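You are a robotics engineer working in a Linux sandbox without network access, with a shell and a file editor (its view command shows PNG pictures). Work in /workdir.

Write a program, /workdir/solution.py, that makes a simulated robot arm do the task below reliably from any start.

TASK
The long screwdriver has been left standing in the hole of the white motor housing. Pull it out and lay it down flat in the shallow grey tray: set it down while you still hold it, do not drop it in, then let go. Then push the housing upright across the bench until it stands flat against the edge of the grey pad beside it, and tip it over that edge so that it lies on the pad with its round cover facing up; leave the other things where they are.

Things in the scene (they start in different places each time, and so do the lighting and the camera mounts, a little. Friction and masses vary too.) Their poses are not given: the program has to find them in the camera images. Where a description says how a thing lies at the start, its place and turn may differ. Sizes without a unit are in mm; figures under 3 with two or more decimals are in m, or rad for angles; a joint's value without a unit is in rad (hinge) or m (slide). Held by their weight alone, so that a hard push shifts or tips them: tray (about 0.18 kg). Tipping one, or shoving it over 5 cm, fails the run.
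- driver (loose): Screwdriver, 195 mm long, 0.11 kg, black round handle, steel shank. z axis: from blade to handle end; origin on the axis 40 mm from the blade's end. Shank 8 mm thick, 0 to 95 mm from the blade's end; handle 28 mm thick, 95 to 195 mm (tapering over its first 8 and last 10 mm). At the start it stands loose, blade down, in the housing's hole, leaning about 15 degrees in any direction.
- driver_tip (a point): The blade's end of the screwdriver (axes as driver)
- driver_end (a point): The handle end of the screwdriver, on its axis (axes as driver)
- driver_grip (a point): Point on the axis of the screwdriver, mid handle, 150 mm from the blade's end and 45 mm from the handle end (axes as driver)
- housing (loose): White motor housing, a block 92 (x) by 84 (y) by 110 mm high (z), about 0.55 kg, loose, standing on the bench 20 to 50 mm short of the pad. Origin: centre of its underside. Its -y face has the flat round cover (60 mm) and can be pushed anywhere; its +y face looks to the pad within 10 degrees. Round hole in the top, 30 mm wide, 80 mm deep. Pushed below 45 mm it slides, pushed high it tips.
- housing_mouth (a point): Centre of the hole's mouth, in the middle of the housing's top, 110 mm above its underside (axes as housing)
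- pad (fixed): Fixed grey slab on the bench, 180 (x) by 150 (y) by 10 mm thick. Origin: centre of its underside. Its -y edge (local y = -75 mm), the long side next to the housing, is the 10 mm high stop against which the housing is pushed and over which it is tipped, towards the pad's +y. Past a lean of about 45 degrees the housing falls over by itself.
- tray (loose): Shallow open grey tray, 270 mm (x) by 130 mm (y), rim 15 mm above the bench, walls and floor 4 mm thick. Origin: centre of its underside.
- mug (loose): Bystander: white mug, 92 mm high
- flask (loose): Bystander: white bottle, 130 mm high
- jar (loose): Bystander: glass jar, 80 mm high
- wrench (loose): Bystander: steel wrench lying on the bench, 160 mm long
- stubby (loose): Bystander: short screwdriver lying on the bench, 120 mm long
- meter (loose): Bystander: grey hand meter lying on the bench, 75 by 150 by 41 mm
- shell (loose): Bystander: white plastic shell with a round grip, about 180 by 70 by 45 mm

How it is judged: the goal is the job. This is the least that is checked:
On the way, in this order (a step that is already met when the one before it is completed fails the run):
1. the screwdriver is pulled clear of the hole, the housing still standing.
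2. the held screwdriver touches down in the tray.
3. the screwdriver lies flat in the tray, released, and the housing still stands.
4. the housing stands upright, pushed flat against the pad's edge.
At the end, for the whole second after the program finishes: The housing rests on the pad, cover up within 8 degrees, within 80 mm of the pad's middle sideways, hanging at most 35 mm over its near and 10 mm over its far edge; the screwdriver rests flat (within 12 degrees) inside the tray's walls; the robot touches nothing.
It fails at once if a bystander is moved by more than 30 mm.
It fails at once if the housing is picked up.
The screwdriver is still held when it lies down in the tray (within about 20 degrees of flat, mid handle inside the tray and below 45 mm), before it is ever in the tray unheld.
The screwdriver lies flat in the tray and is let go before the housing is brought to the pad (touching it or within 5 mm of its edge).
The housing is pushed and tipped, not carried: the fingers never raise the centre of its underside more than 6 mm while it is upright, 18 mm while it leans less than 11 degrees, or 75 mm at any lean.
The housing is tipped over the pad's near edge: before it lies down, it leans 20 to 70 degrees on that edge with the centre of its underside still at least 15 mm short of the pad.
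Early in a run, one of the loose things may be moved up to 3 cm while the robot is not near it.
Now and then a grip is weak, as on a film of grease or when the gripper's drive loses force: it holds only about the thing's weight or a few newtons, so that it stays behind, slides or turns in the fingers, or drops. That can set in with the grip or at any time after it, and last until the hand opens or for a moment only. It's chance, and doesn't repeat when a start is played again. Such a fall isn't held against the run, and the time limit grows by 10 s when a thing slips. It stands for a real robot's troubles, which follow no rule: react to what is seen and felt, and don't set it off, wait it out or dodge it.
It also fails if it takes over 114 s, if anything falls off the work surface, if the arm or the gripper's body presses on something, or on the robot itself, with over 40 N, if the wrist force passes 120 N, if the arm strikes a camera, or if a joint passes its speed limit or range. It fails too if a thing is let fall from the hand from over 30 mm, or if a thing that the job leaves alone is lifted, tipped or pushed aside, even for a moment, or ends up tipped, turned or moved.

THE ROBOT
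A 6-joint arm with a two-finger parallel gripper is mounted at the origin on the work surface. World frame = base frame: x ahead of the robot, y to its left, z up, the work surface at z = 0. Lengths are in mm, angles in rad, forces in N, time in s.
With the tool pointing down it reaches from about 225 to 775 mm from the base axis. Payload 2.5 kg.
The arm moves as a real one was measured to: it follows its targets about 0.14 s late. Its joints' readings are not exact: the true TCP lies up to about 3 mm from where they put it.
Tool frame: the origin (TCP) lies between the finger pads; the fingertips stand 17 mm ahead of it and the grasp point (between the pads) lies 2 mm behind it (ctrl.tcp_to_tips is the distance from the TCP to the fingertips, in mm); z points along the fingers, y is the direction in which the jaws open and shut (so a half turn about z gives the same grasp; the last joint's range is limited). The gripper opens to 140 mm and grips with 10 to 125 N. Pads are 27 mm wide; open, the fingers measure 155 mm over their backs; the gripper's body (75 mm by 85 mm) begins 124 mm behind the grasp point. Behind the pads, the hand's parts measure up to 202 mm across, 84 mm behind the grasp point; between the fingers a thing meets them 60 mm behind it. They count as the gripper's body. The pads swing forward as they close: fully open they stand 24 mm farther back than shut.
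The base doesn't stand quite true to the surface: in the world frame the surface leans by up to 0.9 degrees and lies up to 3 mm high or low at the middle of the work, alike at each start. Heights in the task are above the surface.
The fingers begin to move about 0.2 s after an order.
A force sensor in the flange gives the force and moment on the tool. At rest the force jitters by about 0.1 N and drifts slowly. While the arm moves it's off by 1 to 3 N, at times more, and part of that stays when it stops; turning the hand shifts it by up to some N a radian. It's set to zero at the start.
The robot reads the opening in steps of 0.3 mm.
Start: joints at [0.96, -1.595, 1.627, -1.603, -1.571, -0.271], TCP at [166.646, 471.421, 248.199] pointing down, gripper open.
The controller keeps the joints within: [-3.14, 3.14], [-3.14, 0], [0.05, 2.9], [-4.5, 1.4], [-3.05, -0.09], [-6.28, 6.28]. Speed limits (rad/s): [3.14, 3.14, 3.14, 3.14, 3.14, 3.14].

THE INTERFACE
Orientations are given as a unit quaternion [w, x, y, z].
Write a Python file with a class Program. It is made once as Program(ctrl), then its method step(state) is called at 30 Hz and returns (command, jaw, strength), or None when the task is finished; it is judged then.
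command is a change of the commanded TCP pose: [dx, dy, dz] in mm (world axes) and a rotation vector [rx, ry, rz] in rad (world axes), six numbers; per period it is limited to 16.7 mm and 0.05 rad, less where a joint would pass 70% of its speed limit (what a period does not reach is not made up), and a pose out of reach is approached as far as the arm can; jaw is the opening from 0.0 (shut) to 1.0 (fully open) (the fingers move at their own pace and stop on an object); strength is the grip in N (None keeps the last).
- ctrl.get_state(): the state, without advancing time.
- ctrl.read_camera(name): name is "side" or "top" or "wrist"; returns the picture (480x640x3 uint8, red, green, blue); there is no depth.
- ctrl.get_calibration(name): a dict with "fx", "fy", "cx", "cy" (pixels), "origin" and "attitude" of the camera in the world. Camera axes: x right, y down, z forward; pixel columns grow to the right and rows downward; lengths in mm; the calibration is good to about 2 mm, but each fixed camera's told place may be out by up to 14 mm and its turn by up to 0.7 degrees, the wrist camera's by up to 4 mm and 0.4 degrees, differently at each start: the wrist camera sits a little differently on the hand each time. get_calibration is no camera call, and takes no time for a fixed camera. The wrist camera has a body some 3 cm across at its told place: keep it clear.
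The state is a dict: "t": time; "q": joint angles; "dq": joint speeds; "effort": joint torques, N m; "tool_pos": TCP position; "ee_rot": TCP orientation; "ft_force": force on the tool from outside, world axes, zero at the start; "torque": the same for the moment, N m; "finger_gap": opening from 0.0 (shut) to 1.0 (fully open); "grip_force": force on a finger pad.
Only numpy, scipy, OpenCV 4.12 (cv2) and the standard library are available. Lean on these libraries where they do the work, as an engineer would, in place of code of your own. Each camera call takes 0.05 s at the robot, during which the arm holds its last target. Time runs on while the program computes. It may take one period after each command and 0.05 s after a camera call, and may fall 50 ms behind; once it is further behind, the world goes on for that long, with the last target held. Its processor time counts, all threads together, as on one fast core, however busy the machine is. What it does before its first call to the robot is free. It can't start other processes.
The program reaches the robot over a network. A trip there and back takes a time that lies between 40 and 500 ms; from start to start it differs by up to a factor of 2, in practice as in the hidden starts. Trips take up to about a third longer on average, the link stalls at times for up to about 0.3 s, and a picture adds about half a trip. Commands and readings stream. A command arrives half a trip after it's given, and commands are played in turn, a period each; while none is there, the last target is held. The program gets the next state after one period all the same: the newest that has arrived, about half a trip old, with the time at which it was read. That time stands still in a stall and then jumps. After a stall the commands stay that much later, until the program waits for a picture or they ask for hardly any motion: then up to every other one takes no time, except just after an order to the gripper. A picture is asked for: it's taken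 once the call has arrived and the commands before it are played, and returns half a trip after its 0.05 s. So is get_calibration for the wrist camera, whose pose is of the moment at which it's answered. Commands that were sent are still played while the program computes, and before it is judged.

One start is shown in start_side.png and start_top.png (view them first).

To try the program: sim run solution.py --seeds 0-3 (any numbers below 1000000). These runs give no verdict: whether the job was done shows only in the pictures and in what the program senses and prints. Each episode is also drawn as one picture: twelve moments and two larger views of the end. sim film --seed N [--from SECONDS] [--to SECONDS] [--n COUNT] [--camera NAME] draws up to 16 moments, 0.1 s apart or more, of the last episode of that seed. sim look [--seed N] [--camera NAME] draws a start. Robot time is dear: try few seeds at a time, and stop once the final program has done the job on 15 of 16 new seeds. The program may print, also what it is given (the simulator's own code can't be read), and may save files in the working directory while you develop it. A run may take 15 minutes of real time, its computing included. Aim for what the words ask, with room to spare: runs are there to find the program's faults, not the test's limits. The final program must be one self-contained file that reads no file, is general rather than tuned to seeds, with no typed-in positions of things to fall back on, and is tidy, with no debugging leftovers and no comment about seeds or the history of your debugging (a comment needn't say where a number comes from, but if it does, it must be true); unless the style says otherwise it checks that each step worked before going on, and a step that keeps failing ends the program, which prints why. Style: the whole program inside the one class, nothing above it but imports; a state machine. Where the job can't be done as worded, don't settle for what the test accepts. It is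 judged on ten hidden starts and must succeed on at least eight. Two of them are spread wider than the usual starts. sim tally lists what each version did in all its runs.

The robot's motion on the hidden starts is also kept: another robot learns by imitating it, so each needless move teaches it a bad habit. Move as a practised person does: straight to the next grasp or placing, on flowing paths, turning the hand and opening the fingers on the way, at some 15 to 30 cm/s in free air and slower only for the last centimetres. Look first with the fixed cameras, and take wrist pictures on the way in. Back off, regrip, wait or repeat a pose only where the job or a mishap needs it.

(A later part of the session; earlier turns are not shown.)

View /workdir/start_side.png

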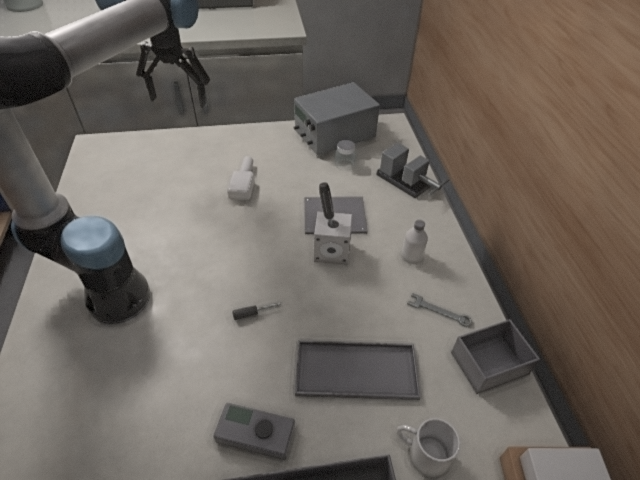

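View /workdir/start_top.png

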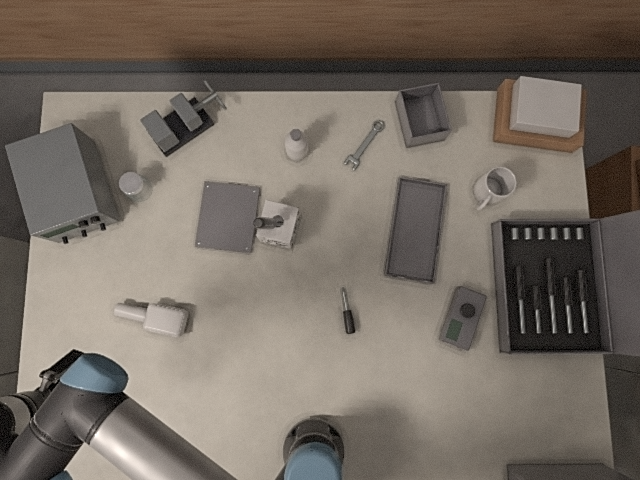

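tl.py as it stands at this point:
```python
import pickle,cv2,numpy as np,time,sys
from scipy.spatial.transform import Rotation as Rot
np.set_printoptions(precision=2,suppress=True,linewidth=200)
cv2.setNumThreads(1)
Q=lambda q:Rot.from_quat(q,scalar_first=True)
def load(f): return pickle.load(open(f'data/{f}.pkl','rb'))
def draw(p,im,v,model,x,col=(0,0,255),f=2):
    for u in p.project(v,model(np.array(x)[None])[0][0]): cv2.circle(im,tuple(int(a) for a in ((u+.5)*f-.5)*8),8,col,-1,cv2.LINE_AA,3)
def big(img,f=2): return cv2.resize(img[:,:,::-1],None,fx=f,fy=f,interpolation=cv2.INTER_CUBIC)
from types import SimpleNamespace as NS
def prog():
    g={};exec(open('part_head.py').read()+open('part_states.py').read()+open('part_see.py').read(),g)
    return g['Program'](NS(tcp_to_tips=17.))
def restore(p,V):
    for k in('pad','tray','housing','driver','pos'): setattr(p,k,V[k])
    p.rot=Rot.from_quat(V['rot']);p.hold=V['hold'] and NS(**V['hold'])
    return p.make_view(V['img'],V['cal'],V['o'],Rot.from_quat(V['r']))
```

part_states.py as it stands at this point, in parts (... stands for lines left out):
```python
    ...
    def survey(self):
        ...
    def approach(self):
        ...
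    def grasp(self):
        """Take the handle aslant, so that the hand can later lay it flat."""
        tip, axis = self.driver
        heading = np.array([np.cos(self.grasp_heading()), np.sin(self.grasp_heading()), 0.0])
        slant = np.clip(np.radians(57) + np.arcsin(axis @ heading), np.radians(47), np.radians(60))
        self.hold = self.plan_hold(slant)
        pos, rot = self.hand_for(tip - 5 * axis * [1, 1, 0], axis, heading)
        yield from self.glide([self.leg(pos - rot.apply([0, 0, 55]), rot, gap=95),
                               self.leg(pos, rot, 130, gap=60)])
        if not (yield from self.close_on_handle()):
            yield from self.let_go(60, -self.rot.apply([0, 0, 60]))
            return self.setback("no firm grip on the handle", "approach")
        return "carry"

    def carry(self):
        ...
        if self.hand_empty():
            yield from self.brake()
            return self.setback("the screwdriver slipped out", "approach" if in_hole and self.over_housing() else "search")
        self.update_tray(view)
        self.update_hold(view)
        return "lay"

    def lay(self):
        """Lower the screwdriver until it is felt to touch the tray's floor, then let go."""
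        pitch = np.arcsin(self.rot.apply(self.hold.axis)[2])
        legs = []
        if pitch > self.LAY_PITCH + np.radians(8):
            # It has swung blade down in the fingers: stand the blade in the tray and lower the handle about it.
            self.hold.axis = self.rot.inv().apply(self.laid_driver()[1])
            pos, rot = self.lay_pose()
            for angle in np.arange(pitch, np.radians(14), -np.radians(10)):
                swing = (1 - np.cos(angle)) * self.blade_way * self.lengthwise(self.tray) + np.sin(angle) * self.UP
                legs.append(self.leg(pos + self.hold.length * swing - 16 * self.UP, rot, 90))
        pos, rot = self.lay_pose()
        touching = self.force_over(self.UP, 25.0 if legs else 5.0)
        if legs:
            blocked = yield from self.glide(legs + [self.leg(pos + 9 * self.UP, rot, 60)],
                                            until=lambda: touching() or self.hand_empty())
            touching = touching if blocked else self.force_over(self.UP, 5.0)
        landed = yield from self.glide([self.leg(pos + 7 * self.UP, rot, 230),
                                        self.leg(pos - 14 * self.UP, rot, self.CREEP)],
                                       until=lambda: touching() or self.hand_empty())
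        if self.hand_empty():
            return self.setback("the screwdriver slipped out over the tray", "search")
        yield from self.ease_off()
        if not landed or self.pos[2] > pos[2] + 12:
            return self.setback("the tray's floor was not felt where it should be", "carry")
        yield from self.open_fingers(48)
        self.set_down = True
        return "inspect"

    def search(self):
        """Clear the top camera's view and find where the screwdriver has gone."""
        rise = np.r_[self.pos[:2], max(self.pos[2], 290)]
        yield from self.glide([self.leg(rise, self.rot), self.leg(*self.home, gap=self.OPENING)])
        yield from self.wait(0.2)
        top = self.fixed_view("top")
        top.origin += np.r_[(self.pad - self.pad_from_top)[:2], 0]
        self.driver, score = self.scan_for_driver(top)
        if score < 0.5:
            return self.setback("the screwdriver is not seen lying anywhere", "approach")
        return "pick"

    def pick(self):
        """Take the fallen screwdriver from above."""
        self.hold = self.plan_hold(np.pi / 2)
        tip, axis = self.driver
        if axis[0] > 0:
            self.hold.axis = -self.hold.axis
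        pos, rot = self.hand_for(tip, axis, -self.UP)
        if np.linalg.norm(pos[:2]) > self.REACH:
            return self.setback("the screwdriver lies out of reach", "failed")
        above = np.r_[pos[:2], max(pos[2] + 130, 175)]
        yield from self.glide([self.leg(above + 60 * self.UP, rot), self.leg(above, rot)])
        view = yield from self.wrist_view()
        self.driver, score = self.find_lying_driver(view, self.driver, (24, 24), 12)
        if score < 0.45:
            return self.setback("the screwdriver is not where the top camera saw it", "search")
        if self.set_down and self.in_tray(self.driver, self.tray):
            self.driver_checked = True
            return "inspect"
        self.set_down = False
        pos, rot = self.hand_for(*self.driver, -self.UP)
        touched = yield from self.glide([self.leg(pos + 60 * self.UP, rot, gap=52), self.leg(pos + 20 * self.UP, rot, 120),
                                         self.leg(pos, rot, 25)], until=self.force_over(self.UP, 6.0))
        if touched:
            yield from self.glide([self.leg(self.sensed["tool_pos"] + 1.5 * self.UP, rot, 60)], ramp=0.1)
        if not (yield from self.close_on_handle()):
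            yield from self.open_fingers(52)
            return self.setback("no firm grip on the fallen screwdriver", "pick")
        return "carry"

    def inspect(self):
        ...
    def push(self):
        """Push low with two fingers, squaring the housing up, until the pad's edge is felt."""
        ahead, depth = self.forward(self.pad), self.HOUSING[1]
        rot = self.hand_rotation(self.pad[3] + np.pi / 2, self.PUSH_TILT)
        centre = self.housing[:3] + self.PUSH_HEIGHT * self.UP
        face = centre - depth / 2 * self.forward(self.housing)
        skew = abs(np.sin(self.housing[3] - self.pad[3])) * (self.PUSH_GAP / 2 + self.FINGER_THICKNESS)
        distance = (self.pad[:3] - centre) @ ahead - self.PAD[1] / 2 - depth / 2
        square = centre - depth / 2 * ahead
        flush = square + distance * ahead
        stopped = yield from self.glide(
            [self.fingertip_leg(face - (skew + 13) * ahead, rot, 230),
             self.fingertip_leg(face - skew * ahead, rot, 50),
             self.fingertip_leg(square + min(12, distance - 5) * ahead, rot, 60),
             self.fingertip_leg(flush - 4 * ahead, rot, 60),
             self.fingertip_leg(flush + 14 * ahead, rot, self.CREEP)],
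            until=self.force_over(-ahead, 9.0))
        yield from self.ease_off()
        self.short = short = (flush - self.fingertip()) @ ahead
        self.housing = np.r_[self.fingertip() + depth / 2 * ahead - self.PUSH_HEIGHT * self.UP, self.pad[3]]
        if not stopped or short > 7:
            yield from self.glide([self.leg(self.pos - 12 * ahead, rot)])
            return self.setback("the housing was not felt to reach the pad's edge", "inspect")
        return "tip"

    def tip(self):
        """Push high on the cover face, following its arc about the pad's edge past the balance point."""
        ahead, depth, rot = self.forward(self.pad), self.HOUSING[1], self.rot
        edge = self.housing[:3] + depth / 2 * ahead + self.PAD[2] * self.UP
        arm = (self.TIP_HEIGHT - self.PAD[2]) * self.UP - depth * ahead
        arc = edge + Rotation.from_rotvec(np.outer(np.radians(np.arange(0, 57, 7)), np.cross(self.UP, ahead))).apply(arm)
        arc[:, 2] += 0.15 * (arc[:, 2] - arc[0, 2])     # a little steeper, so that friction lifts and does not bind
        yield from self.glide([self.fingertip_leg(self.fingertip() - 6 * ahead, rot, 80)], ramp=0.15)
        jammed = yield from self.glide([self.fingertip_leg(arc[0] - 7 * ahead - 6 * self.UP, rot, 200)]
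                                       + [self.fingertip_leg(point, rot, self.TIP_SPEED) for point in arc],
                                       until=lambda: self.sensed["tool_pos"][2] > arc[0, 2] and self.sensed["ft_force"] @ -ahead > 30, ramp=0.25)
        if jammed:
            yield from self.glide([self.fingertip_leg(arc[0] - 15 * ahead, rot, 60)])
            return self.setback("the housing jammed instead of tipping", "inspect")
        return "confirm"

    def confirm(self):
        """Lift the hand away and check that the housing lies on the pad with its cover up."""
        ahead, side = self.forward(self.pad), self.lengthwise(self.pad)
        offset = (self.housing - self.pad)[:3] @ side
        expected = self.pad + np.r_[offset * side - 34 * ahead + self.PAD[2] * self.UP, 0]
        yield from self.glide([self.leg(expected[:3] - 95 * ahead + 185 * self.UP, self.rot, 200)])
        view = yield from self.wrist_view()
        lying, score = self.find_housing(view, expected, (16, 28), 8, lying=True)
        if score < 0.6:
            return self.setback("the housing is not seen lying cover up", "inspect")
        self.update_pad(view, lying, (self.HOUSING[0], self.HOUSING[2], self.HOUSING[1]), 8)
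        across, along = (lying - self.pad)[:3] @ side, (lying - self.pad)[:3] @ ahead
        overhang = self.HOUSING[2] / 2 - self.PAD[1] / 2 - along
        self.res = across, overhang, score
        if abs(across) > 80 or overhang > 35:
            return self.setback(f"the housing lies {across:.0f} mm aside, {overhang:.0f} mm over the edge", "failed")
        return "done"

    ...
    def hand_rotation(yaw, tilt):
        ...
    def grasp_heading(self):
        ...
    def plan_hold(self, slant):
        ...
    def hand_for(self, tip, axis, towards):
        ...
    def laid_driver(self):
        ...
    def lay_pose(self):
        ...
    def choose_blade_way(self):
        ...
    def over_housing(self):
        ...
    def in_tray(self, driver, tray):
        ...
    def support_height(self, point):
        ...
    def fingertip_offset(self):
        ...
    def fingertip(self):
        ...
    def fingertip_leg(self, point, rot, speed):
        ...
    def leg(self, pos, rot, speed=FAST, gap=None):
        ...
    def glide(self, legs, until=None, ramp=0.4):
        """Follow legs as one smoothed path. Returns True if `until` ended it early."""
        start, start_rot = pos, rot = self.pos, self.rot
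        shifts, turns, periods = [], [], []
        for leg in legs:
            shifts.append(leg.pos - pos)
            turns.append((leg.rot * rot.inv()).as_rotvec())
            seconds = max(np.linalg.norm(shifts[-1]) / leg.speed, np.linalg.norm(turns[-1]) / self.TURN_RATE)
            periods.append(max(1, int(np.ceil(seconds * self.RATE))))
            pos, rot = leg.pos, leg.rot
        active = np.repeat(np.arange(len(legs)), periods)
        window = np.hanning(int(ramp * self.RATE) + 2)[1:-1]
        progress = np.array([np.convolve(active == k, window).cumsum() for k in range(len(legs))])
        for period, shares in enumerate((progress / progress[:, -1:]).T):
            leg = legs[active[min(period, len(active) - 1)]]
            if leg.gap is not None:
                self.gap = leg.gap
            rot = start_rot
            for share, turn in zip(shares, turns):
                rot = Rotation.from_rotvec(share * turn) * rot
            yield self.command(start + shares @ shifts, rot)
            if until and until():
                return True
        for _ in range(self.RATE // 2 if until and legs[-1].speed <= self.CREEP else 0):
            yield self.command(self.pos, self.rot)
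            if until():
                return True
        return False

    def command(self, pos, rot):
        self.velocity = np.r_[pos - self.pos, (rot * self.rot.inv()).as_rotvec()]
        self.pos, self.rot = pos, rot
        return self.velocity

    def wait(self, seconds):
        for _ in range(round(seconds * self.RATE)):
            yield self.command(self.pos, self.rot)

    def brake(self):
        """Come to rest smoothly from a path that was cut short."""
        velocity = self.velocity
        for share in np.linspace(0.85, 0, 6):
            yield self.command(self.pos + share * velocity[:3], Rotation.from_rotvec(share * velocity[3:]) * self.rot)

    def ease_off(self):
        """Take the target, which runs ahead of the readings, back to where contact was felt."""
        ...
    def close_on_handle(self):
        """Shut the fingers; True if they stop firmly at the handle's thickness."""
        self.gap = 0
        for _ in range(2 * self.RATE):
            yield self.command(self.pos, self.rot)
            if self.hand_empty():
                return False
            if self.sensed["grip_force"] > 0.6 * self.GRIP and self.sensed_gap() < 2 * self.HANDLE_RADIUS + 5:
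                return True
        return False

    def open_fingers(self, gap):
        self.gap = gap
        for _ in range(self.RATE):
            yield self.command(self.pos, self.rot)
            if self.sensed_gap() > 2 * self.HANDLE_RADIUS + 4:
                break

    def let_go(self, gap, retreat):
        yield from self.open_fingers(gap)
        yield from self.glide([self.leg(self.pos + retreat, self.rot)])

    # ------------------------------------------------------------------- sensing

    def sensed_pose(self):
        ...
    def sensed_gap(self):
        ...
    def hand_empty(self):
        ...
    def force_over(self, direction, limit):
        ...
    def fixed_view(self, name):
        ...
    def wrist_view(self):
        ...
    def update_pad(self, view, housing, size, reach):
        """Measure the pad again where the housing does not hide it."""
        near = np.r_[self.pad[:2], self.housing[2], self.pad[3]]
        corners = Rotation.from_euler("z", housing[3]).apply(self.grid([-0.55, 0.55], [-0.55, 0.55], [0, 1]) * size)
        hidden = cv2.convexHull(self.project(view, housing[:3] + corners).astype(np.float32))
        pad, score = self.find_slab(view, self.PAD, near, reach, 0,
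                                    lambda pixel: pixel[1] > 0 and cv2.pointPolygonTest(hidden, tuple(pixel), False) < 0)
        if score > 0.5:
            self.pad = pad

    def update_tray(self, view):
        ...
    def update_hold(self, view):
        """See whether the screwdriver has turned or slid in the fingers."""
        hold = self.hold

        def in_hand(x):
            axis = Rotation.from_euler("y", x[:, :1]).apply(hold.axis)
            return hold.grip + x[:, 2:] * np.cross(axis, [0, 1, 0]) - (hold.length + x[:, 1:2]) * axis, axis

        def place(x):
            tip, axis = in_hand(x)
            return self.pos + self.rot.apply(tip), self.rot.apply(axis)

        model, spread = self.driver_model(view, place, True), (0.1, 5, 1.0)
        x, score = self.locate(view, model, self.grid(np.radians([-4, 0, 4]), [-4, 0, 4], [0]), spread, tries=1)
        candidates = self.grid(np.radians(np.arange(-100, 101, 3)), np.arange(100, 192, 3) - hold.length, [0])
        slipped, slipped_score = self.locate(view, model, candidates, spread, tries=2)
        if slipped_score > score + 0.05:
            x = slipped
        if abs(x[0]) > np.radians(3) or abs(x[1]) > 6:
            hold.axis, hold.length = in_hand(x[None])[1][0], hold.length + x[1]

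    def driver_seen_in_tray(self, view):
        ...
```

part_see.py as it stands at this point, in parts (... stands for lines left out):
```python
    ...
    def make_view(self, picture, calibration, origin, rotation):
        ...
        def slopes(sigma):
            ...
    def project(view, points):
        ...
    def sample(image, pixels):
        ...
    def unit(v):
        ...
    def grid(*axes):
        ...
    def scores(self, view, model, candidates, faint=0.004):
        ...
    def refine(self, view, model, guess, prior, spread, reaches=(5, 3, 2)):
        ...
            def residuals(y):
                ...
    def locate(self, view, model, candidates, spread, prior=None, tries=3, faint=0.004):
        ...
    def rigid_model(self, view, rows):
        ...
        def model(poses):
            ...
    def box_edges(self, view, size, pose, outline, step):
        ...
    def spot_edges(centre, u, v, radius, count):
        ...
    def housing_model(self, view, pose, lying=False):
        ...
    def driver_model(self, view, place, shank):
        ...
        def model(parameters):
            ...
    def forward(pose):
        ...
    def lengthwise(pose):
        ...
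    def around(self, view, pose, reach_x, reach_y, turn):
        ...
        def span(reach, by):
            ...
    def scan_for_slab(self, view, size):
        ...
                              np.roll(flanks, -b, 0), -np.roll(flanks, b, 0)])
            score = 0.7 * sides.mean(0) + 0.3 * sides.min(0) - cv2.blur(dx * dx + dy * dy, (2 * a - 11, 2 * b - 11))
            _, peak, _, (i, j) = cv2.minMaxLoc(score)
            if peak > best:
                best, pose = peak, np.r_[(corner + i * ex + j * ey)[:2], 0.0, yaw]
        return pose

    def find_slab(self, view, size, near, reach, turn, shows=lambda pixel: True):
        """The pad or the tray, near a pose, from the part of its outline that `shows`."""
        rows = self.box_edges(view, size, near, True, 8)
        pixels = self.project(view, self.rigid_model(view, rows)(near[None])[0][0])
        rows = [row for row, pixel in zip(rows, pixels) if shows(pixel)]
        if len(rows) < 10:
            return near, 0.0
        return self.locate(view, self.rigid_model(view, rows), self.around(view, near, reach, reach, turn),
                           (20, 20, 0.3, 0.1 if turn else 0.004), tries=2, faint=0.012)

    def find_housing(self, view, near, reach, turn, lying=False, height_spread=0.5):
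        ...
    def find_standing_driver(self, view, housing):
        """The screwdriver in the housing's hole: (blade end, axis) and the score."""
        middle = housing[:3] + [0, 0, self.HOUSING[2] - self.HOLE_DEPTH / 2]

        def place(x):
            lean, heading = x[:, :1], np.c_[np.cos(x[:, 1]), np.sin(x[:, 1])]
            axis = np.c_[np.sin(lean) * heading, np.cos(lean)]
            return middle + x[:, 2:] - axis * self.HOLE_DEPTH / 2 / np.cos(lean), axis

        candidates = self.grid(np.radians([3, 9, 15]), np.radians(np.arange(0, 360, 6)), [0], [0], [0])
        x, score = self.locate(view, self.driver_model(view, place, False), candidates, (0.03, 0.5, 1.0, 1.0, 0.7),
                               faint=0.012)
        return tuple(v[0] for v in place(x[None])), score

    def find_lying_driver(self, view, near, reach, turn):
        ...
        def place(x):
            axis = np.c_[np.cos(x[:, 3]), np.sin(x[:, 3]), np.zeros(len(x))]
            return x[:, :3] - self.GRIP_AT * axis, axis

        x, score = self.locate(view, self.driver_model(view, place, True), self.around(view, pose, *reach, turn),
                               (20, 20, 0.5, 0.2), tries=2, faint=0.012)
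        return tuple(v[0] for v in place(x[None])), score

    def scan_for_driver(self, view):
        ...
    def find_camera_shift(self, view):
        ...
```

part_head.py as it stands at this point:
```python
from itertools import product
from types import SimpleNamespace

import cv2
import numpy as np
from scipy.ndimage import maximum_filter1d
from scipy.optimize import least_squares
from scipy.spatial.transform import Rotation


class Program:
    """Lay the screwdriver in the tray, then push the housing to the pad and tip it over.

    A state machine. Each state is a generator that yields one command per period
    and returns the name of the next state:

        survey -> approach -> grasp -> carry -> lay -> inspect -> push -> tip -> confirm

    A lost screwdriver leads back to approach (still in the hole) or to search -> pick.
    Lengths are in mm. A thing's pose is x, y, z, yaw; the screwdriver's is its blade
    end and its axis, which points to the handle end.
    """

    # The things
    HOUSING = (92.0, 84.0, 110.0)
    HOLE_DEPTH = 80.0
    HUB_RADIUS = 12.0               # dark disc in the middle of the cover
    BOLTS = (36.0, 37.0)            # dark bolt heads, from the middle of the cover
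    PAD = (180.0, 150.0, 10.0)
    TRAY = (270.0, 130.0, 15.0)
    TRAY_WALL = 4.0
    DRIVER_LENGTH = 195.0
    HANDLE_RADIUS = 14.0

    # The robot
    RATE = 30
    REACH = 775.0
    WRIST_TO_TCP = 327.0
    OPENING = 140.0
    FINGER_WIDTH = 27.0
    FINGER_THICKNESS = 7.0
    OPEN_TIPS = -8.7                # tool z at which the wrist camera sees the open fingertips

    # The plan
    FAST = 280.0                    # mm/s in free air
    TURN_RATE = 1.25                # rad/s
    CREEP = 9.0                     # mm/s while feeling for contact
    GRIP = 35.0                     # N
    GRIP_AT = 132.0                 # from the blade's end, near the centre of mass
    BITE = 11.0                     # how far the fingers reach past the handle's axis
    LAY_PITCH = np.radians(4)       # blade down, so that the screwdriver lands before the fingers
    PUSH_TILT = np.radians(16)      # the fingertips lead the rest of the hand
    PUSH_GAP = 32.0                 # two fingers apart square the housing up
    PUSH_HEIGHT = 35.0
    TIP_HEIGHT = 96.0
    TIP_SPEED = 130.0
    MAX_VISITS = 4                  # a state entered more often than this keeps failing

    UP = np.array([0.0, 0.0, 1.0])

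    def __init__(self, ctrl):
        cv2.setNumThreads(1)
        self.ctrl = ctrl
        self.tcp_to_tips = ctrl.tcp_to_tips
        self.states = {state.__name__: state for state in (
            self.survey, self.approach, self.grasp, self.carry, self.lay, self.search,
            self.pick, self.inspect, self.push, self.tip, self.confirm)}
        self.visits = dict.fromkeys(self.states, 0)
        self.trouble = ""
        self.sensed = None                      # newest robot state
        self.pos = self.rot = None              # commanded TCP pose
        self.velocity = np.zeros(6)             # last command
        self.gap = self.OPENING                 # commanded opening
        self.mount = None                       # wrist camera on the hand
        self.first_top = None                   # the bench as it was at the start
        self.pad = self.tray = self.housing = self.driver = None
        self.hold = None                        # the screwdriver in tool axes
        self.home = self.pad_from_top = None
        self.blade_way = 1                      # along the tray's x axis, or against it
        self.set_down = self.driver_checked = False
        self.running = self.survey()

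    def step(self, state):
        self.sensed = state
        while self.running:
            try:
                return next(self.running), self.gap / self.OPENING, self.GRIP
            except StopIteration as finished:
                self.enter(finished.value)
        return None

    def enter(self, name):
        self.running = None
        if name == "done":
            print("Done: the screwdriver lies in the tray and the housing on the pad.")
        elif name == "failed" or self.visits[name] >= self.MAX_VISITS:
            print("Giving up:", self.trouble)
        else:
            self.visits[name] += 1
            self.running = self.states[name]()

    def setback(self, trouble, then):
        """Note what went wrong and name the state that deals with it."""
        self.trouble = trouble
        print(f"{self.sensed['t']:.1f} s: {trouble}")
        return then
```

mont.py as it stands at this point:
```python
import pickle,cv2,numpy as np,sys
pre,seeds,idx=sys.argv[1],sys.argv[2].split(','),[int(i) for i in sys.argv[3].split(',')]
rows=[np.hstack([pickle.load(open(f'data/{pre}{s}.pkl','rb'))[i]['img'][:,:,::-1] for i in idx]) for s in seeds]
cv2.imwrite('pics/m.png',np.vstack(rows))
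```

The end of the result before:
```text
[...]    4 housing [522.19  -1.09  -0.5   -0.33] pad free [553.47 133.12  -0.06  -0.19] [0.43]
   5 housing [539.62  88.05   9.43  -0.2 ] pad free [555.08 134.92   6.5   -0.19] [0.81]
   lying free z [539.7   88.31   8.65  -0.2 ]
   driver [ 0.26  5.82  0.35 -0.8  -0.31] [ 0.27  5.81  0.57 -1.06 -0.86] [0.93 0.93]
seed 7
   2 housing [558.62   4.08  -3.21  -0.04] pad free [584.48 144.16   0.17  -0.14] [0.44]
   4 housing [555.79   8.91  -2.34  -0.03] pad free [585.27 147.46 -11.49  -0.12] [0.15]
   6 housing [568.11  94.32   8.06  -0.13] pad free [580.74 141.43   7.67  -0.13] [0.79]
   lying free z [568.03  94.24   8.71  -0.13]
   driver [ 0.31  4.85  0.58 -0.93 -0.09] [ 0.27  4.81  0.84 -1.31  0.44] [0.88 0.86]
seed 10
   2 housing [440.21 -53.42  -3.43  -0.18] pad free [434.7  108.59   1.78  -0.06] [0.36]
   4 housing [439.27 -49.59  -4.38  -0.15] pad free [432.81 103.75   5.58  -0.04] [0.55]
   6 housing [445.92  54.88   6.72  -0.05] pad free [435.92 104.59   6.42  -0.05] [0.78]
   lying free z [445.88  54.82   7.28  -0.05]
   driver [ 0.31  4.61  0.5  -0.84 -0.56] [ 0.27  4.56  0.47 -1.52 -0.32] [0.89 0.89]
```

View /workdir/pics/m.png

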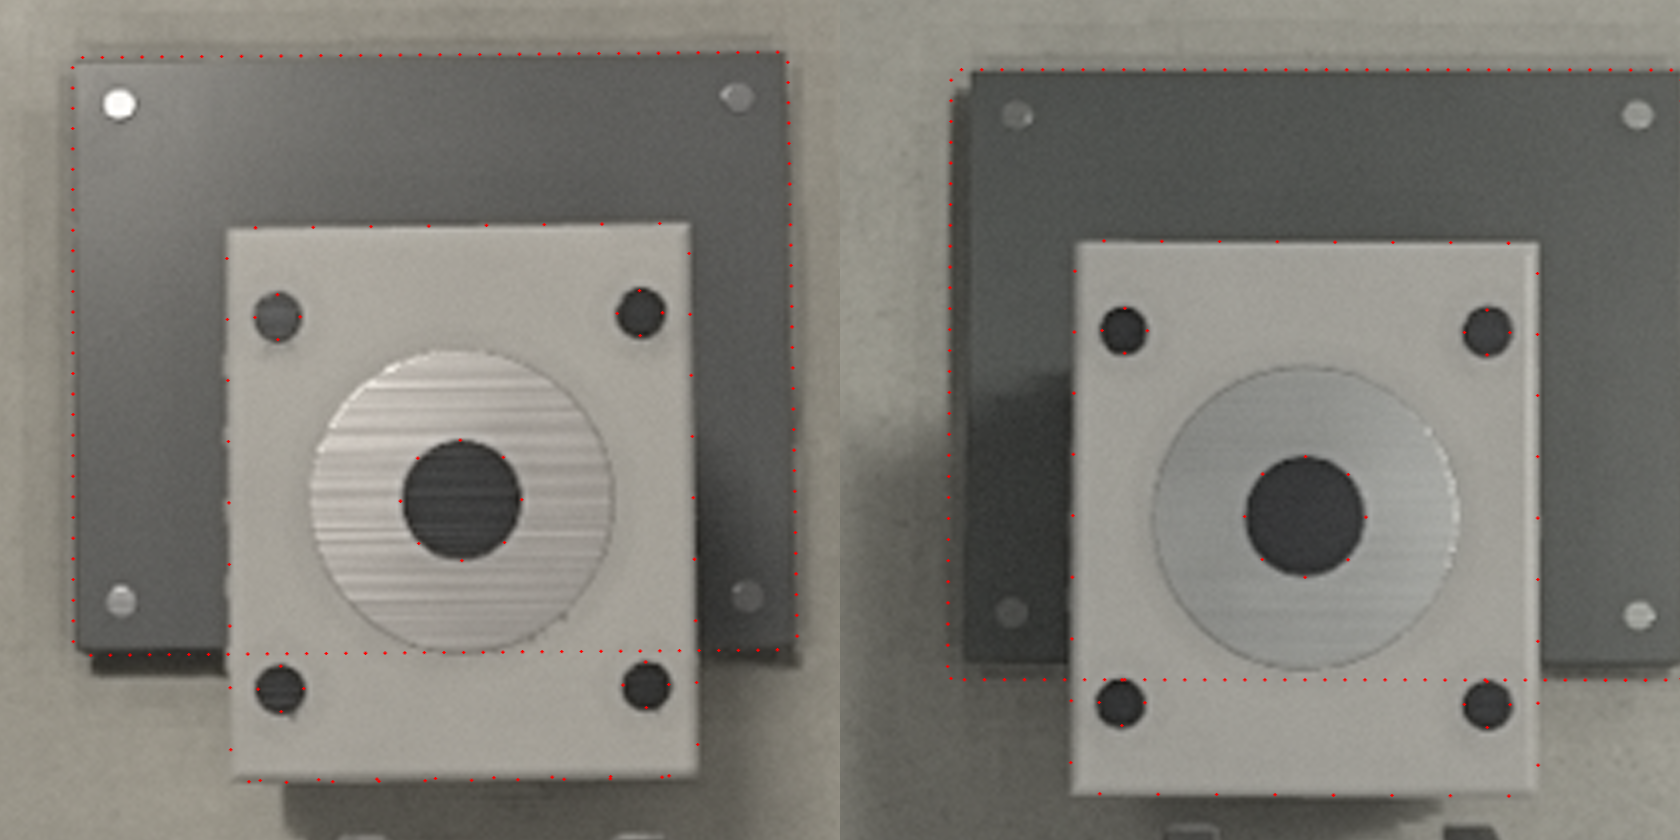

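```bash
cd /workdir; cat > s2d.py <<'E'
import numpy as np
def sim(mu,mub,v,stop=56,h=.096,lift=.15):
    m=.55;I=m*(.084**2+.11**2)/12;n=np.broadcast(mu,mub,v,stop,h,lift).shape
    p=np.full(n,-.042+.055j);u=np.zeros(n,complex);a=np.zeros(n);w=np.zeros(n);dt=4e-5;k=3e4;c=120
    arm=-.084+1j*(h-.01)
    def con(pt,nrm,pen,f,vo=0):
        vel=u+1j*w*(pt-p)-vo;vn=(vel/nrm).real;vt=(vel/nrm).imag
        N=np.where(pen>0,np.maximum(k*pen-c*vn,0),0);F=nrm*(N-1j*np.clip(400*vt,-f*N,f*N));return F,(np.conj(pt-p)*F).imag
    def fing(t):
        th=np.minimum(v*t/abs(arm),np.radians(stop));q=arm*np.exp(-1j*th);return .01j+q+1j*lift*(q.imag-arm.imag)
    for i in range(int(2.2/dt)):
        R=np.exp(1j*a);F=-9.81j*m;T=0;L=[]
        for cn in(.042-.055j,-.042-.055j):
            pt=p+R*cn;L.append(con(pt,1j,-pt.imag,mub))
        pt=p+R*(.042+.055j);L.append(con(pt,1j,.01-pt.imag,mu))
        l=(.01j-p)/R;L.append(con(.01j+0*p,-R,.042-l.real,mu))
        f=fing(i*dt);l=(f-p)/R;L.append(con(f,R,l.real+.042,1.,(fing(i*dt+dt)-f)/dt))
        for x,y in L:F=F+x;T=T+y
        u+=F/m*dt;w+=T/I*dt;p+=u*dt;a+=w*dt
    return (55-p.real*1e3).round(1),np.degrees(a).round()
mu=np.array([.3,.4,.5,.6,.8])[:,None];v=np.array([.07,.13,.2,.3,.4,.3,.3,.13])
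print(*sim(mu,mu,v,np.array([56,56,56,56,56,70,70,56]),np.array([.096]*6+[.07,.096]),np.array([.15]*5+[0,0,.5])),sep='\n')
E
time python3 s2d.py
```

```text
[[33.3 33.  32.4 31.1 29.4 30.9 30.1 33. ]
 [31.8 31.5 31.  30.  28.5 29.8 29.1 31.5]
 [28.6 28.5 28.2 27.5 26.5 27.4 26.9 28.5]
 [24.5 24.5 24.3 23.8 23.1 23.8 23.4 24.5]
 [18.5 18.6 18.6 18.7 18.6 18.7 18.6 18.6]]
[[-90. -90. -90. -90. -90. -90. -90. -90.]
 [-90. -90. -90. -90. -90. -90. -90. -90.]
 [-90. -90. -90. -90. -90. -90. -90. -90.]
 [-90. -90. -90. -90. -90. -90. -90. -90.]
 [-90. -90. -90. -90. -90. -90. -90. -90.]]

real	0m15.078s
user	0m15.412s
sys	0m0.013s
```

```bash
cd /workdir; cat > ed.py <<'E'
class F:
    def __init__(s,f): s.f=f;s.s=open(f).read()
    def rep(s,a,b):
        assert s.s.count(a)==1,(s.s.count(a),a)
        s.s=s.s.replace(a,b)
    def block(s,a,b,new):
        i=s.s.index(a);j=s.s.index(b,i) if b else len(s.s);s.s=s.s[:i]+new+s.s[j:]
    def save(s): open(s.f,'w').write(s.s)
E
python3 - <<'E'
from ed import F
f=F('part_states.py')
f.block("    def lay(self):","    def search(self):",'''    def lay(self):
        """Lower the screwdriver until it is felt to touch the tray's floor, then let go."""
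        pitch = np.arcsin(self.rot.apply(self.hold.axis)[2])
        swung = pitch > self.LAY_PITCH + np.radians(10)
        if swung:
            self.hold.axis = self.rot.inv().apply(self.laid_driver()[1])
        pos, rot = self.lay_pose()
        legs = []
        if swung:       # it hangs blade down in the fingers: stand the blade in the tray and lower the handle about it
            for angle in np.arange(pitch, np.radians(14), -np.radians(10)):
                swing = (1 - np.cos(angle)) * self.blade_way * self.lengthwise(self.tray) + np.sin(angle) * self.UP
                legs.append(self.leg(pos + self.hold.length * swing - 12 * self.UP, rot, 90))
        legs.append(self.leg(pos + 5 * self.UP, rot, 90 if swung else 230))
        blocked = self.force_over(self.UP, 25.0 if swung else 12.0)
        landed = yield from self.glide(legs, until=lambda: blocked() or self.hand_empty())
        if not landed:
            landed = yield from self.feel(-self.UP, 22, 6.0)
        if self.hand_empty():
            return self.setback("the screwdriver slipped out over the tray", "search")
        if not landed or self.sensed["tool_pos"][2] > pos[2] + 12:
            return self.setback("the tray's floor was not felt where it should be", "carry")
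        yield from self.ease_off()
        yield from self.open_fingers(48)
        self.set_down = True
        return "inspect"

''')
f.block("        touched = yield from self.glide([self.leg(pos + 60","        if not (yield from self.close_on_handle()):\n            yield from self.open_fingers(52)",'''        yield from self.glide([self.leg(pos + 60 * self.UP, rot, gap=52), self.leg(pos + 20 * self.UP, rot, 120)])
        if (yield from self.feel(-self.UP, 20, 6.0)):
            yield from self.glide([self.leg(self.sensed["tool_pos"] + 1.5 * self.UP, rot, 60)], ramp=0.1)
''')
f.block("        square = centre - depth / 2 * ahead","    def tip(self):",'''        square = centre - depth / 2 * ahead
        flush = square + distance * ahead
        # The sideways step from the skewed face to the square one helps the housing turn.
        path = np.array([face - (skew + 13) * ahead, face - skew * ahead, square + 12 * ahead, flush])
        path -= np.outer(np.maximum((path - flush) @ ahead + 3, 0), ahead)
        stopped = yield from self.glide([self.fingertip_leg(point, rot, speed)
                                         for point, speed in zip(path, (230, 50, 60, 60))],
                                        until=self.force_over(-ahead, 15.0))
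        if not stopped:
            stopped = yield from self.feel(ahead, 18, 6.0)
        yield from self.ease_off()
        self.short = short = (flush - self.fingertip()) @ ahead
        if not stopped or short > 6:
            yield from self.glide([self.leg(self.pos - 15 * ahead, rot)])
            return self.setback("the housing was not felt to reach the pad's edge", "inspect")
        return "tip"

''')
f.rep('''        self.short = short = (flush - self.fingertip()) @ ahead
''','''        self.housing = np.r_[self.fingertip() + depth / 2 * ahead - self.PUSH_HEIGHT * self.UP, self.pad[3]]
        self.short = short = (flush - self.fingertip()) @ ahead
''')
f.block("        yield from self.glide([self.fingertip_leg(self.fingertip() - 6","        if jammed:",'''        legs = [self.fingertip_leg(self.fingertip() - 7 * ahead, rot, 40),
                self.fingertip_leg(arc[0] - 8 * ahead - 6 * self.UP, rot, 200)]
        legs += [self.fingertip_leg(point, rot, 160) for point in arc]
        jammed = yield from self.glide(legs, ramp=0.25, until=lambda: (
            self.sensed["tool_pos"][2] > arc[0, 2] and self.sensed["ft_force"] @ -ahead > 30))
''')
f.rep('''        if abs(across) > 80 or overhang > 35:
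            return self.setback(f"the housing lies {across:.0f} mm aside, {overhang:.0f} mm over the edge", "failed")
        return "done"
''','''        if abs(across) > 80:
            return self.setback(f"the housing lies {across:.0f} mm from the pad's middle", "failed")
        if overhang > self.MAX_OVERHANG:
            self.lying = lying
            return self.setback(f"the housing hangs {overhang:.0f} mm over the pad's edge", "nudge")
        return "done"

    def nudge(self):
        """Slide the lying housing further onto the pad."""
        ahead = self.forward(self.pad)
        end_face = self.lying[:3] - self.HOUSING[2] / 2 * ahead + 28 * self.UP
        yield from self.glide([self.fingertip_leg(end_face + along * ahead + height * self.UP, self.rot, speed)
                               for along, height, speed in ((-15, 0, 230), (15, 0, 50), (0, 0, 80))])
        return "confirm"
''')
f.rep("self.pad + np.r_[offset * side - 34 * ahead","self.pad + np.r_[offset * side - 44 * ahead")
f.rep("expected[:3] - 95 * ahead + 185","expected[:3] - 85 * ahead + 185")
f.rep("(16, 28), 8, lying","(14, 22), 8, lying")
f.block("        for _ in range(self.RATE // 2 if until","    def command(",'''        return False

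    def feel(self, direction, distance, force):
        """Creep on until `force` is met; True if it was.

        The readings come late, so the target is kept within a few mm of them: that bounds the force.
        """
        start, touching = self.pos, self.force_over(-direction, force)
        for _ in range(int((distance / self.CREEP * 2 + 1) * self.RATE)):
            gone, arrived = (self.pos - start) @ direction, (self.sensed["tool_pos"] - start) @ direction
            if arrived > distance - 1:
                break
            share = np.clip((self.MAX_LEAD - gone + max(arrived, 0)) / 2, 0, 1) if gone < distance else 0
            yield self.command(self.pos + share * self.CREEP / self.RATE * direction, self.rot)
            if touching():
                return True
        return False

''')
f.block("    def open_fingers(","    def let_go",'''    def open_fingers(self, gap):
        self.gap = gap
        yield from self.wait(0.27)

''')
f.rep('''                                    lambda pixel: pixel[1] > 0 and cv2.pointPolygonTest(hidden, tuple(pixel), False) < 0)
        if score > 0.5:''','''                                    lambda pixel: pixel[1] > 0 and cv2.pointPolygonTest(hidden, tuple(pixel), False) < 0,
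                                    screws)
        if score > 0.45:''')
f.rep('''        pad, score = self.find_slab(view, self.PAD, near''','''        X, Y, _ = np.eye(3)
        screws = [(point, tangent, -outward, True)      # bright spots; unlike the outline, free of shadows
                  for centre in self.grid([-1, 1], [-1, 1], [1]) * (*self.PAD_SCREWS, self.PAD[2] + 0.5)
                  for point, tangent, outward, _ in self.spot_edges(centre, X, Y, 3.7, 16)]
        pad, score = self.find_slab(view, self.PAD, near''')
f.rep('''        if abs(x[0]) > np.radians(3) or abs(x[1]) > 6:
            hold.axis,''','''        if max(score, slipped_score) > 0.4:
            hold.axis,''')
f.save()
f=F('part_see.py')
f.rep("shows=lambda pixel: True):","shows=lambda pixel: True, marks=()):")
f.rep("rows = self.box_edges(view, size, near, True, 8)","rows = self.box_edges(view, size, near, True, 8) + list(marks)")
f.block("        candidates = self.grid(np.radians([3, 9, 15])","        return tuple(v[0] for v in place(x[None])), score\n\n    def find_lying",'''        def fit(leans, lean_spread):
            return self.locate(view, self.driver_model(view, place, False),
                               self.grid(leans, np.radians(np.arange(0, 360, 4)), [0], [0], [0]),
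                               (lean_spread, 0.5, 1.0, 1.0, 1.5), tries=2, faint=0.012)

        x, score = fit([self.REST_LEAN], 0.003)
        if score < 0.7:
            upright, upright_score = fit(np.radians([3, 9]), 0.05)
            if upright_score > score + 0.1:
                x, score = upright, upright_score
''')
f.save()
f=F('part_head.py')
f.rep("    TIP_SPEED = 130.0\n","    MAX_OVERHANG = 33.0             # 35 is allowed\n")
f.rep("    TRAY = (","    PAD_SCREWS = (78.0, 63.0)       # from the middle of the pad\n    TRAY = (")
f.rep("    HANDLE_RADIUS = 14.0\n","    HANDLE_RADIUS = 14.0\n    REST_LEAN = np.radians(15.2)    # the shank lies across the hole\n")
f.rep("CREEP = 9.0  ","CREEP = 12.0 ")
f.rep("    GRIP = ","    MAX_LEAD = 4.8\n    GRIP = ")
f.rep("BITE = 11.0","BITE = 10.0");f.rep("np.radians(4) ","np.radians(5) ")
f.rep("self.tip, self.confirm)","self.tip, self.confirm, self.nudge)")
f.rep("self.housing = self.driver = None","self.housing = self.lying = self.driver = None")
f.save()
E
cat > t5.py <<'E'
from tl import *
p=prog();ims=[]
ol=p.locate
def loc(v,m,*a,**k):
    x,sc=ol(v,m,*a,**k);draw(p,im,v,m,x,f=3);print(x,round(sc,2),end=' ');return x,sc
p.locate=loc
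for s in(0,3,7,10):
    L=load(f'r{s}');V=L['views'];r=[]
    for k in (2,4,len(V)-1):
        v=restore(p,V[k]);h=[f for f in L['fits'] if f[0]==k][0][2];im=big(V[k]['img'],3)
        if k<5:p.housing=h
        p.update_pad(v,h,p.HOUSING if k<5 else (92,110,84),28 if k==2 else 10);r.append(im[:700,620:1400] if k!=2 else im[:700,800:1580])
        if k==2:p.find_standing_driver(v,h)
    print('overhang',55-75-(h-p.pad)[:3]@p.forward(p.pad));ims.append(np.hstack(r))
cv2.imwrite('pics/m.png',np.vstack(ims[0:3:2]))
E
python3 t5.py
```

View /workdir/pics/m.png

```text
[576.43 261.23  -1.26   0.15] 0.76 [ 0.27  3.11 -0.14 -0.76 -0.74] 0.72 [573.35 266.26  -1.64   0.16] 0.53 [574.68 264.91  -1.18   0.16] 0.77 overhang 33.43728781095151
[455.21 285.14  -0.48   0.06] 0.55 [ 0.27  0.07  0.51 -1.2  -1.82] 0.93 [454.91 289.85  -2.79   0.05] 0.4 [456.2  287.97  -2.69   0.04] 0.63 overhang 33.1682116845652
[586.14 142.75  -3.06  -0.13] 0.88 [ 0.27  4.82  0.65 -1.51  0.28] 0.87 [578.75 145.84  -2.32  -0.13] 0.42 [584.13 145.43  -2.09  -0.13] 0.81 overhang 32.77954715500995
[434.01 106.37  -3.43  -0.05] 0.8 [ 0.27  4.56  0.55 -1.42 -0.26] 0.89 [431.04 111.18  -4.31  -0.05] 0.64 [433.79 109.37  -4.06  -0.05] 0.74 overhang 33.7783763405181
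```

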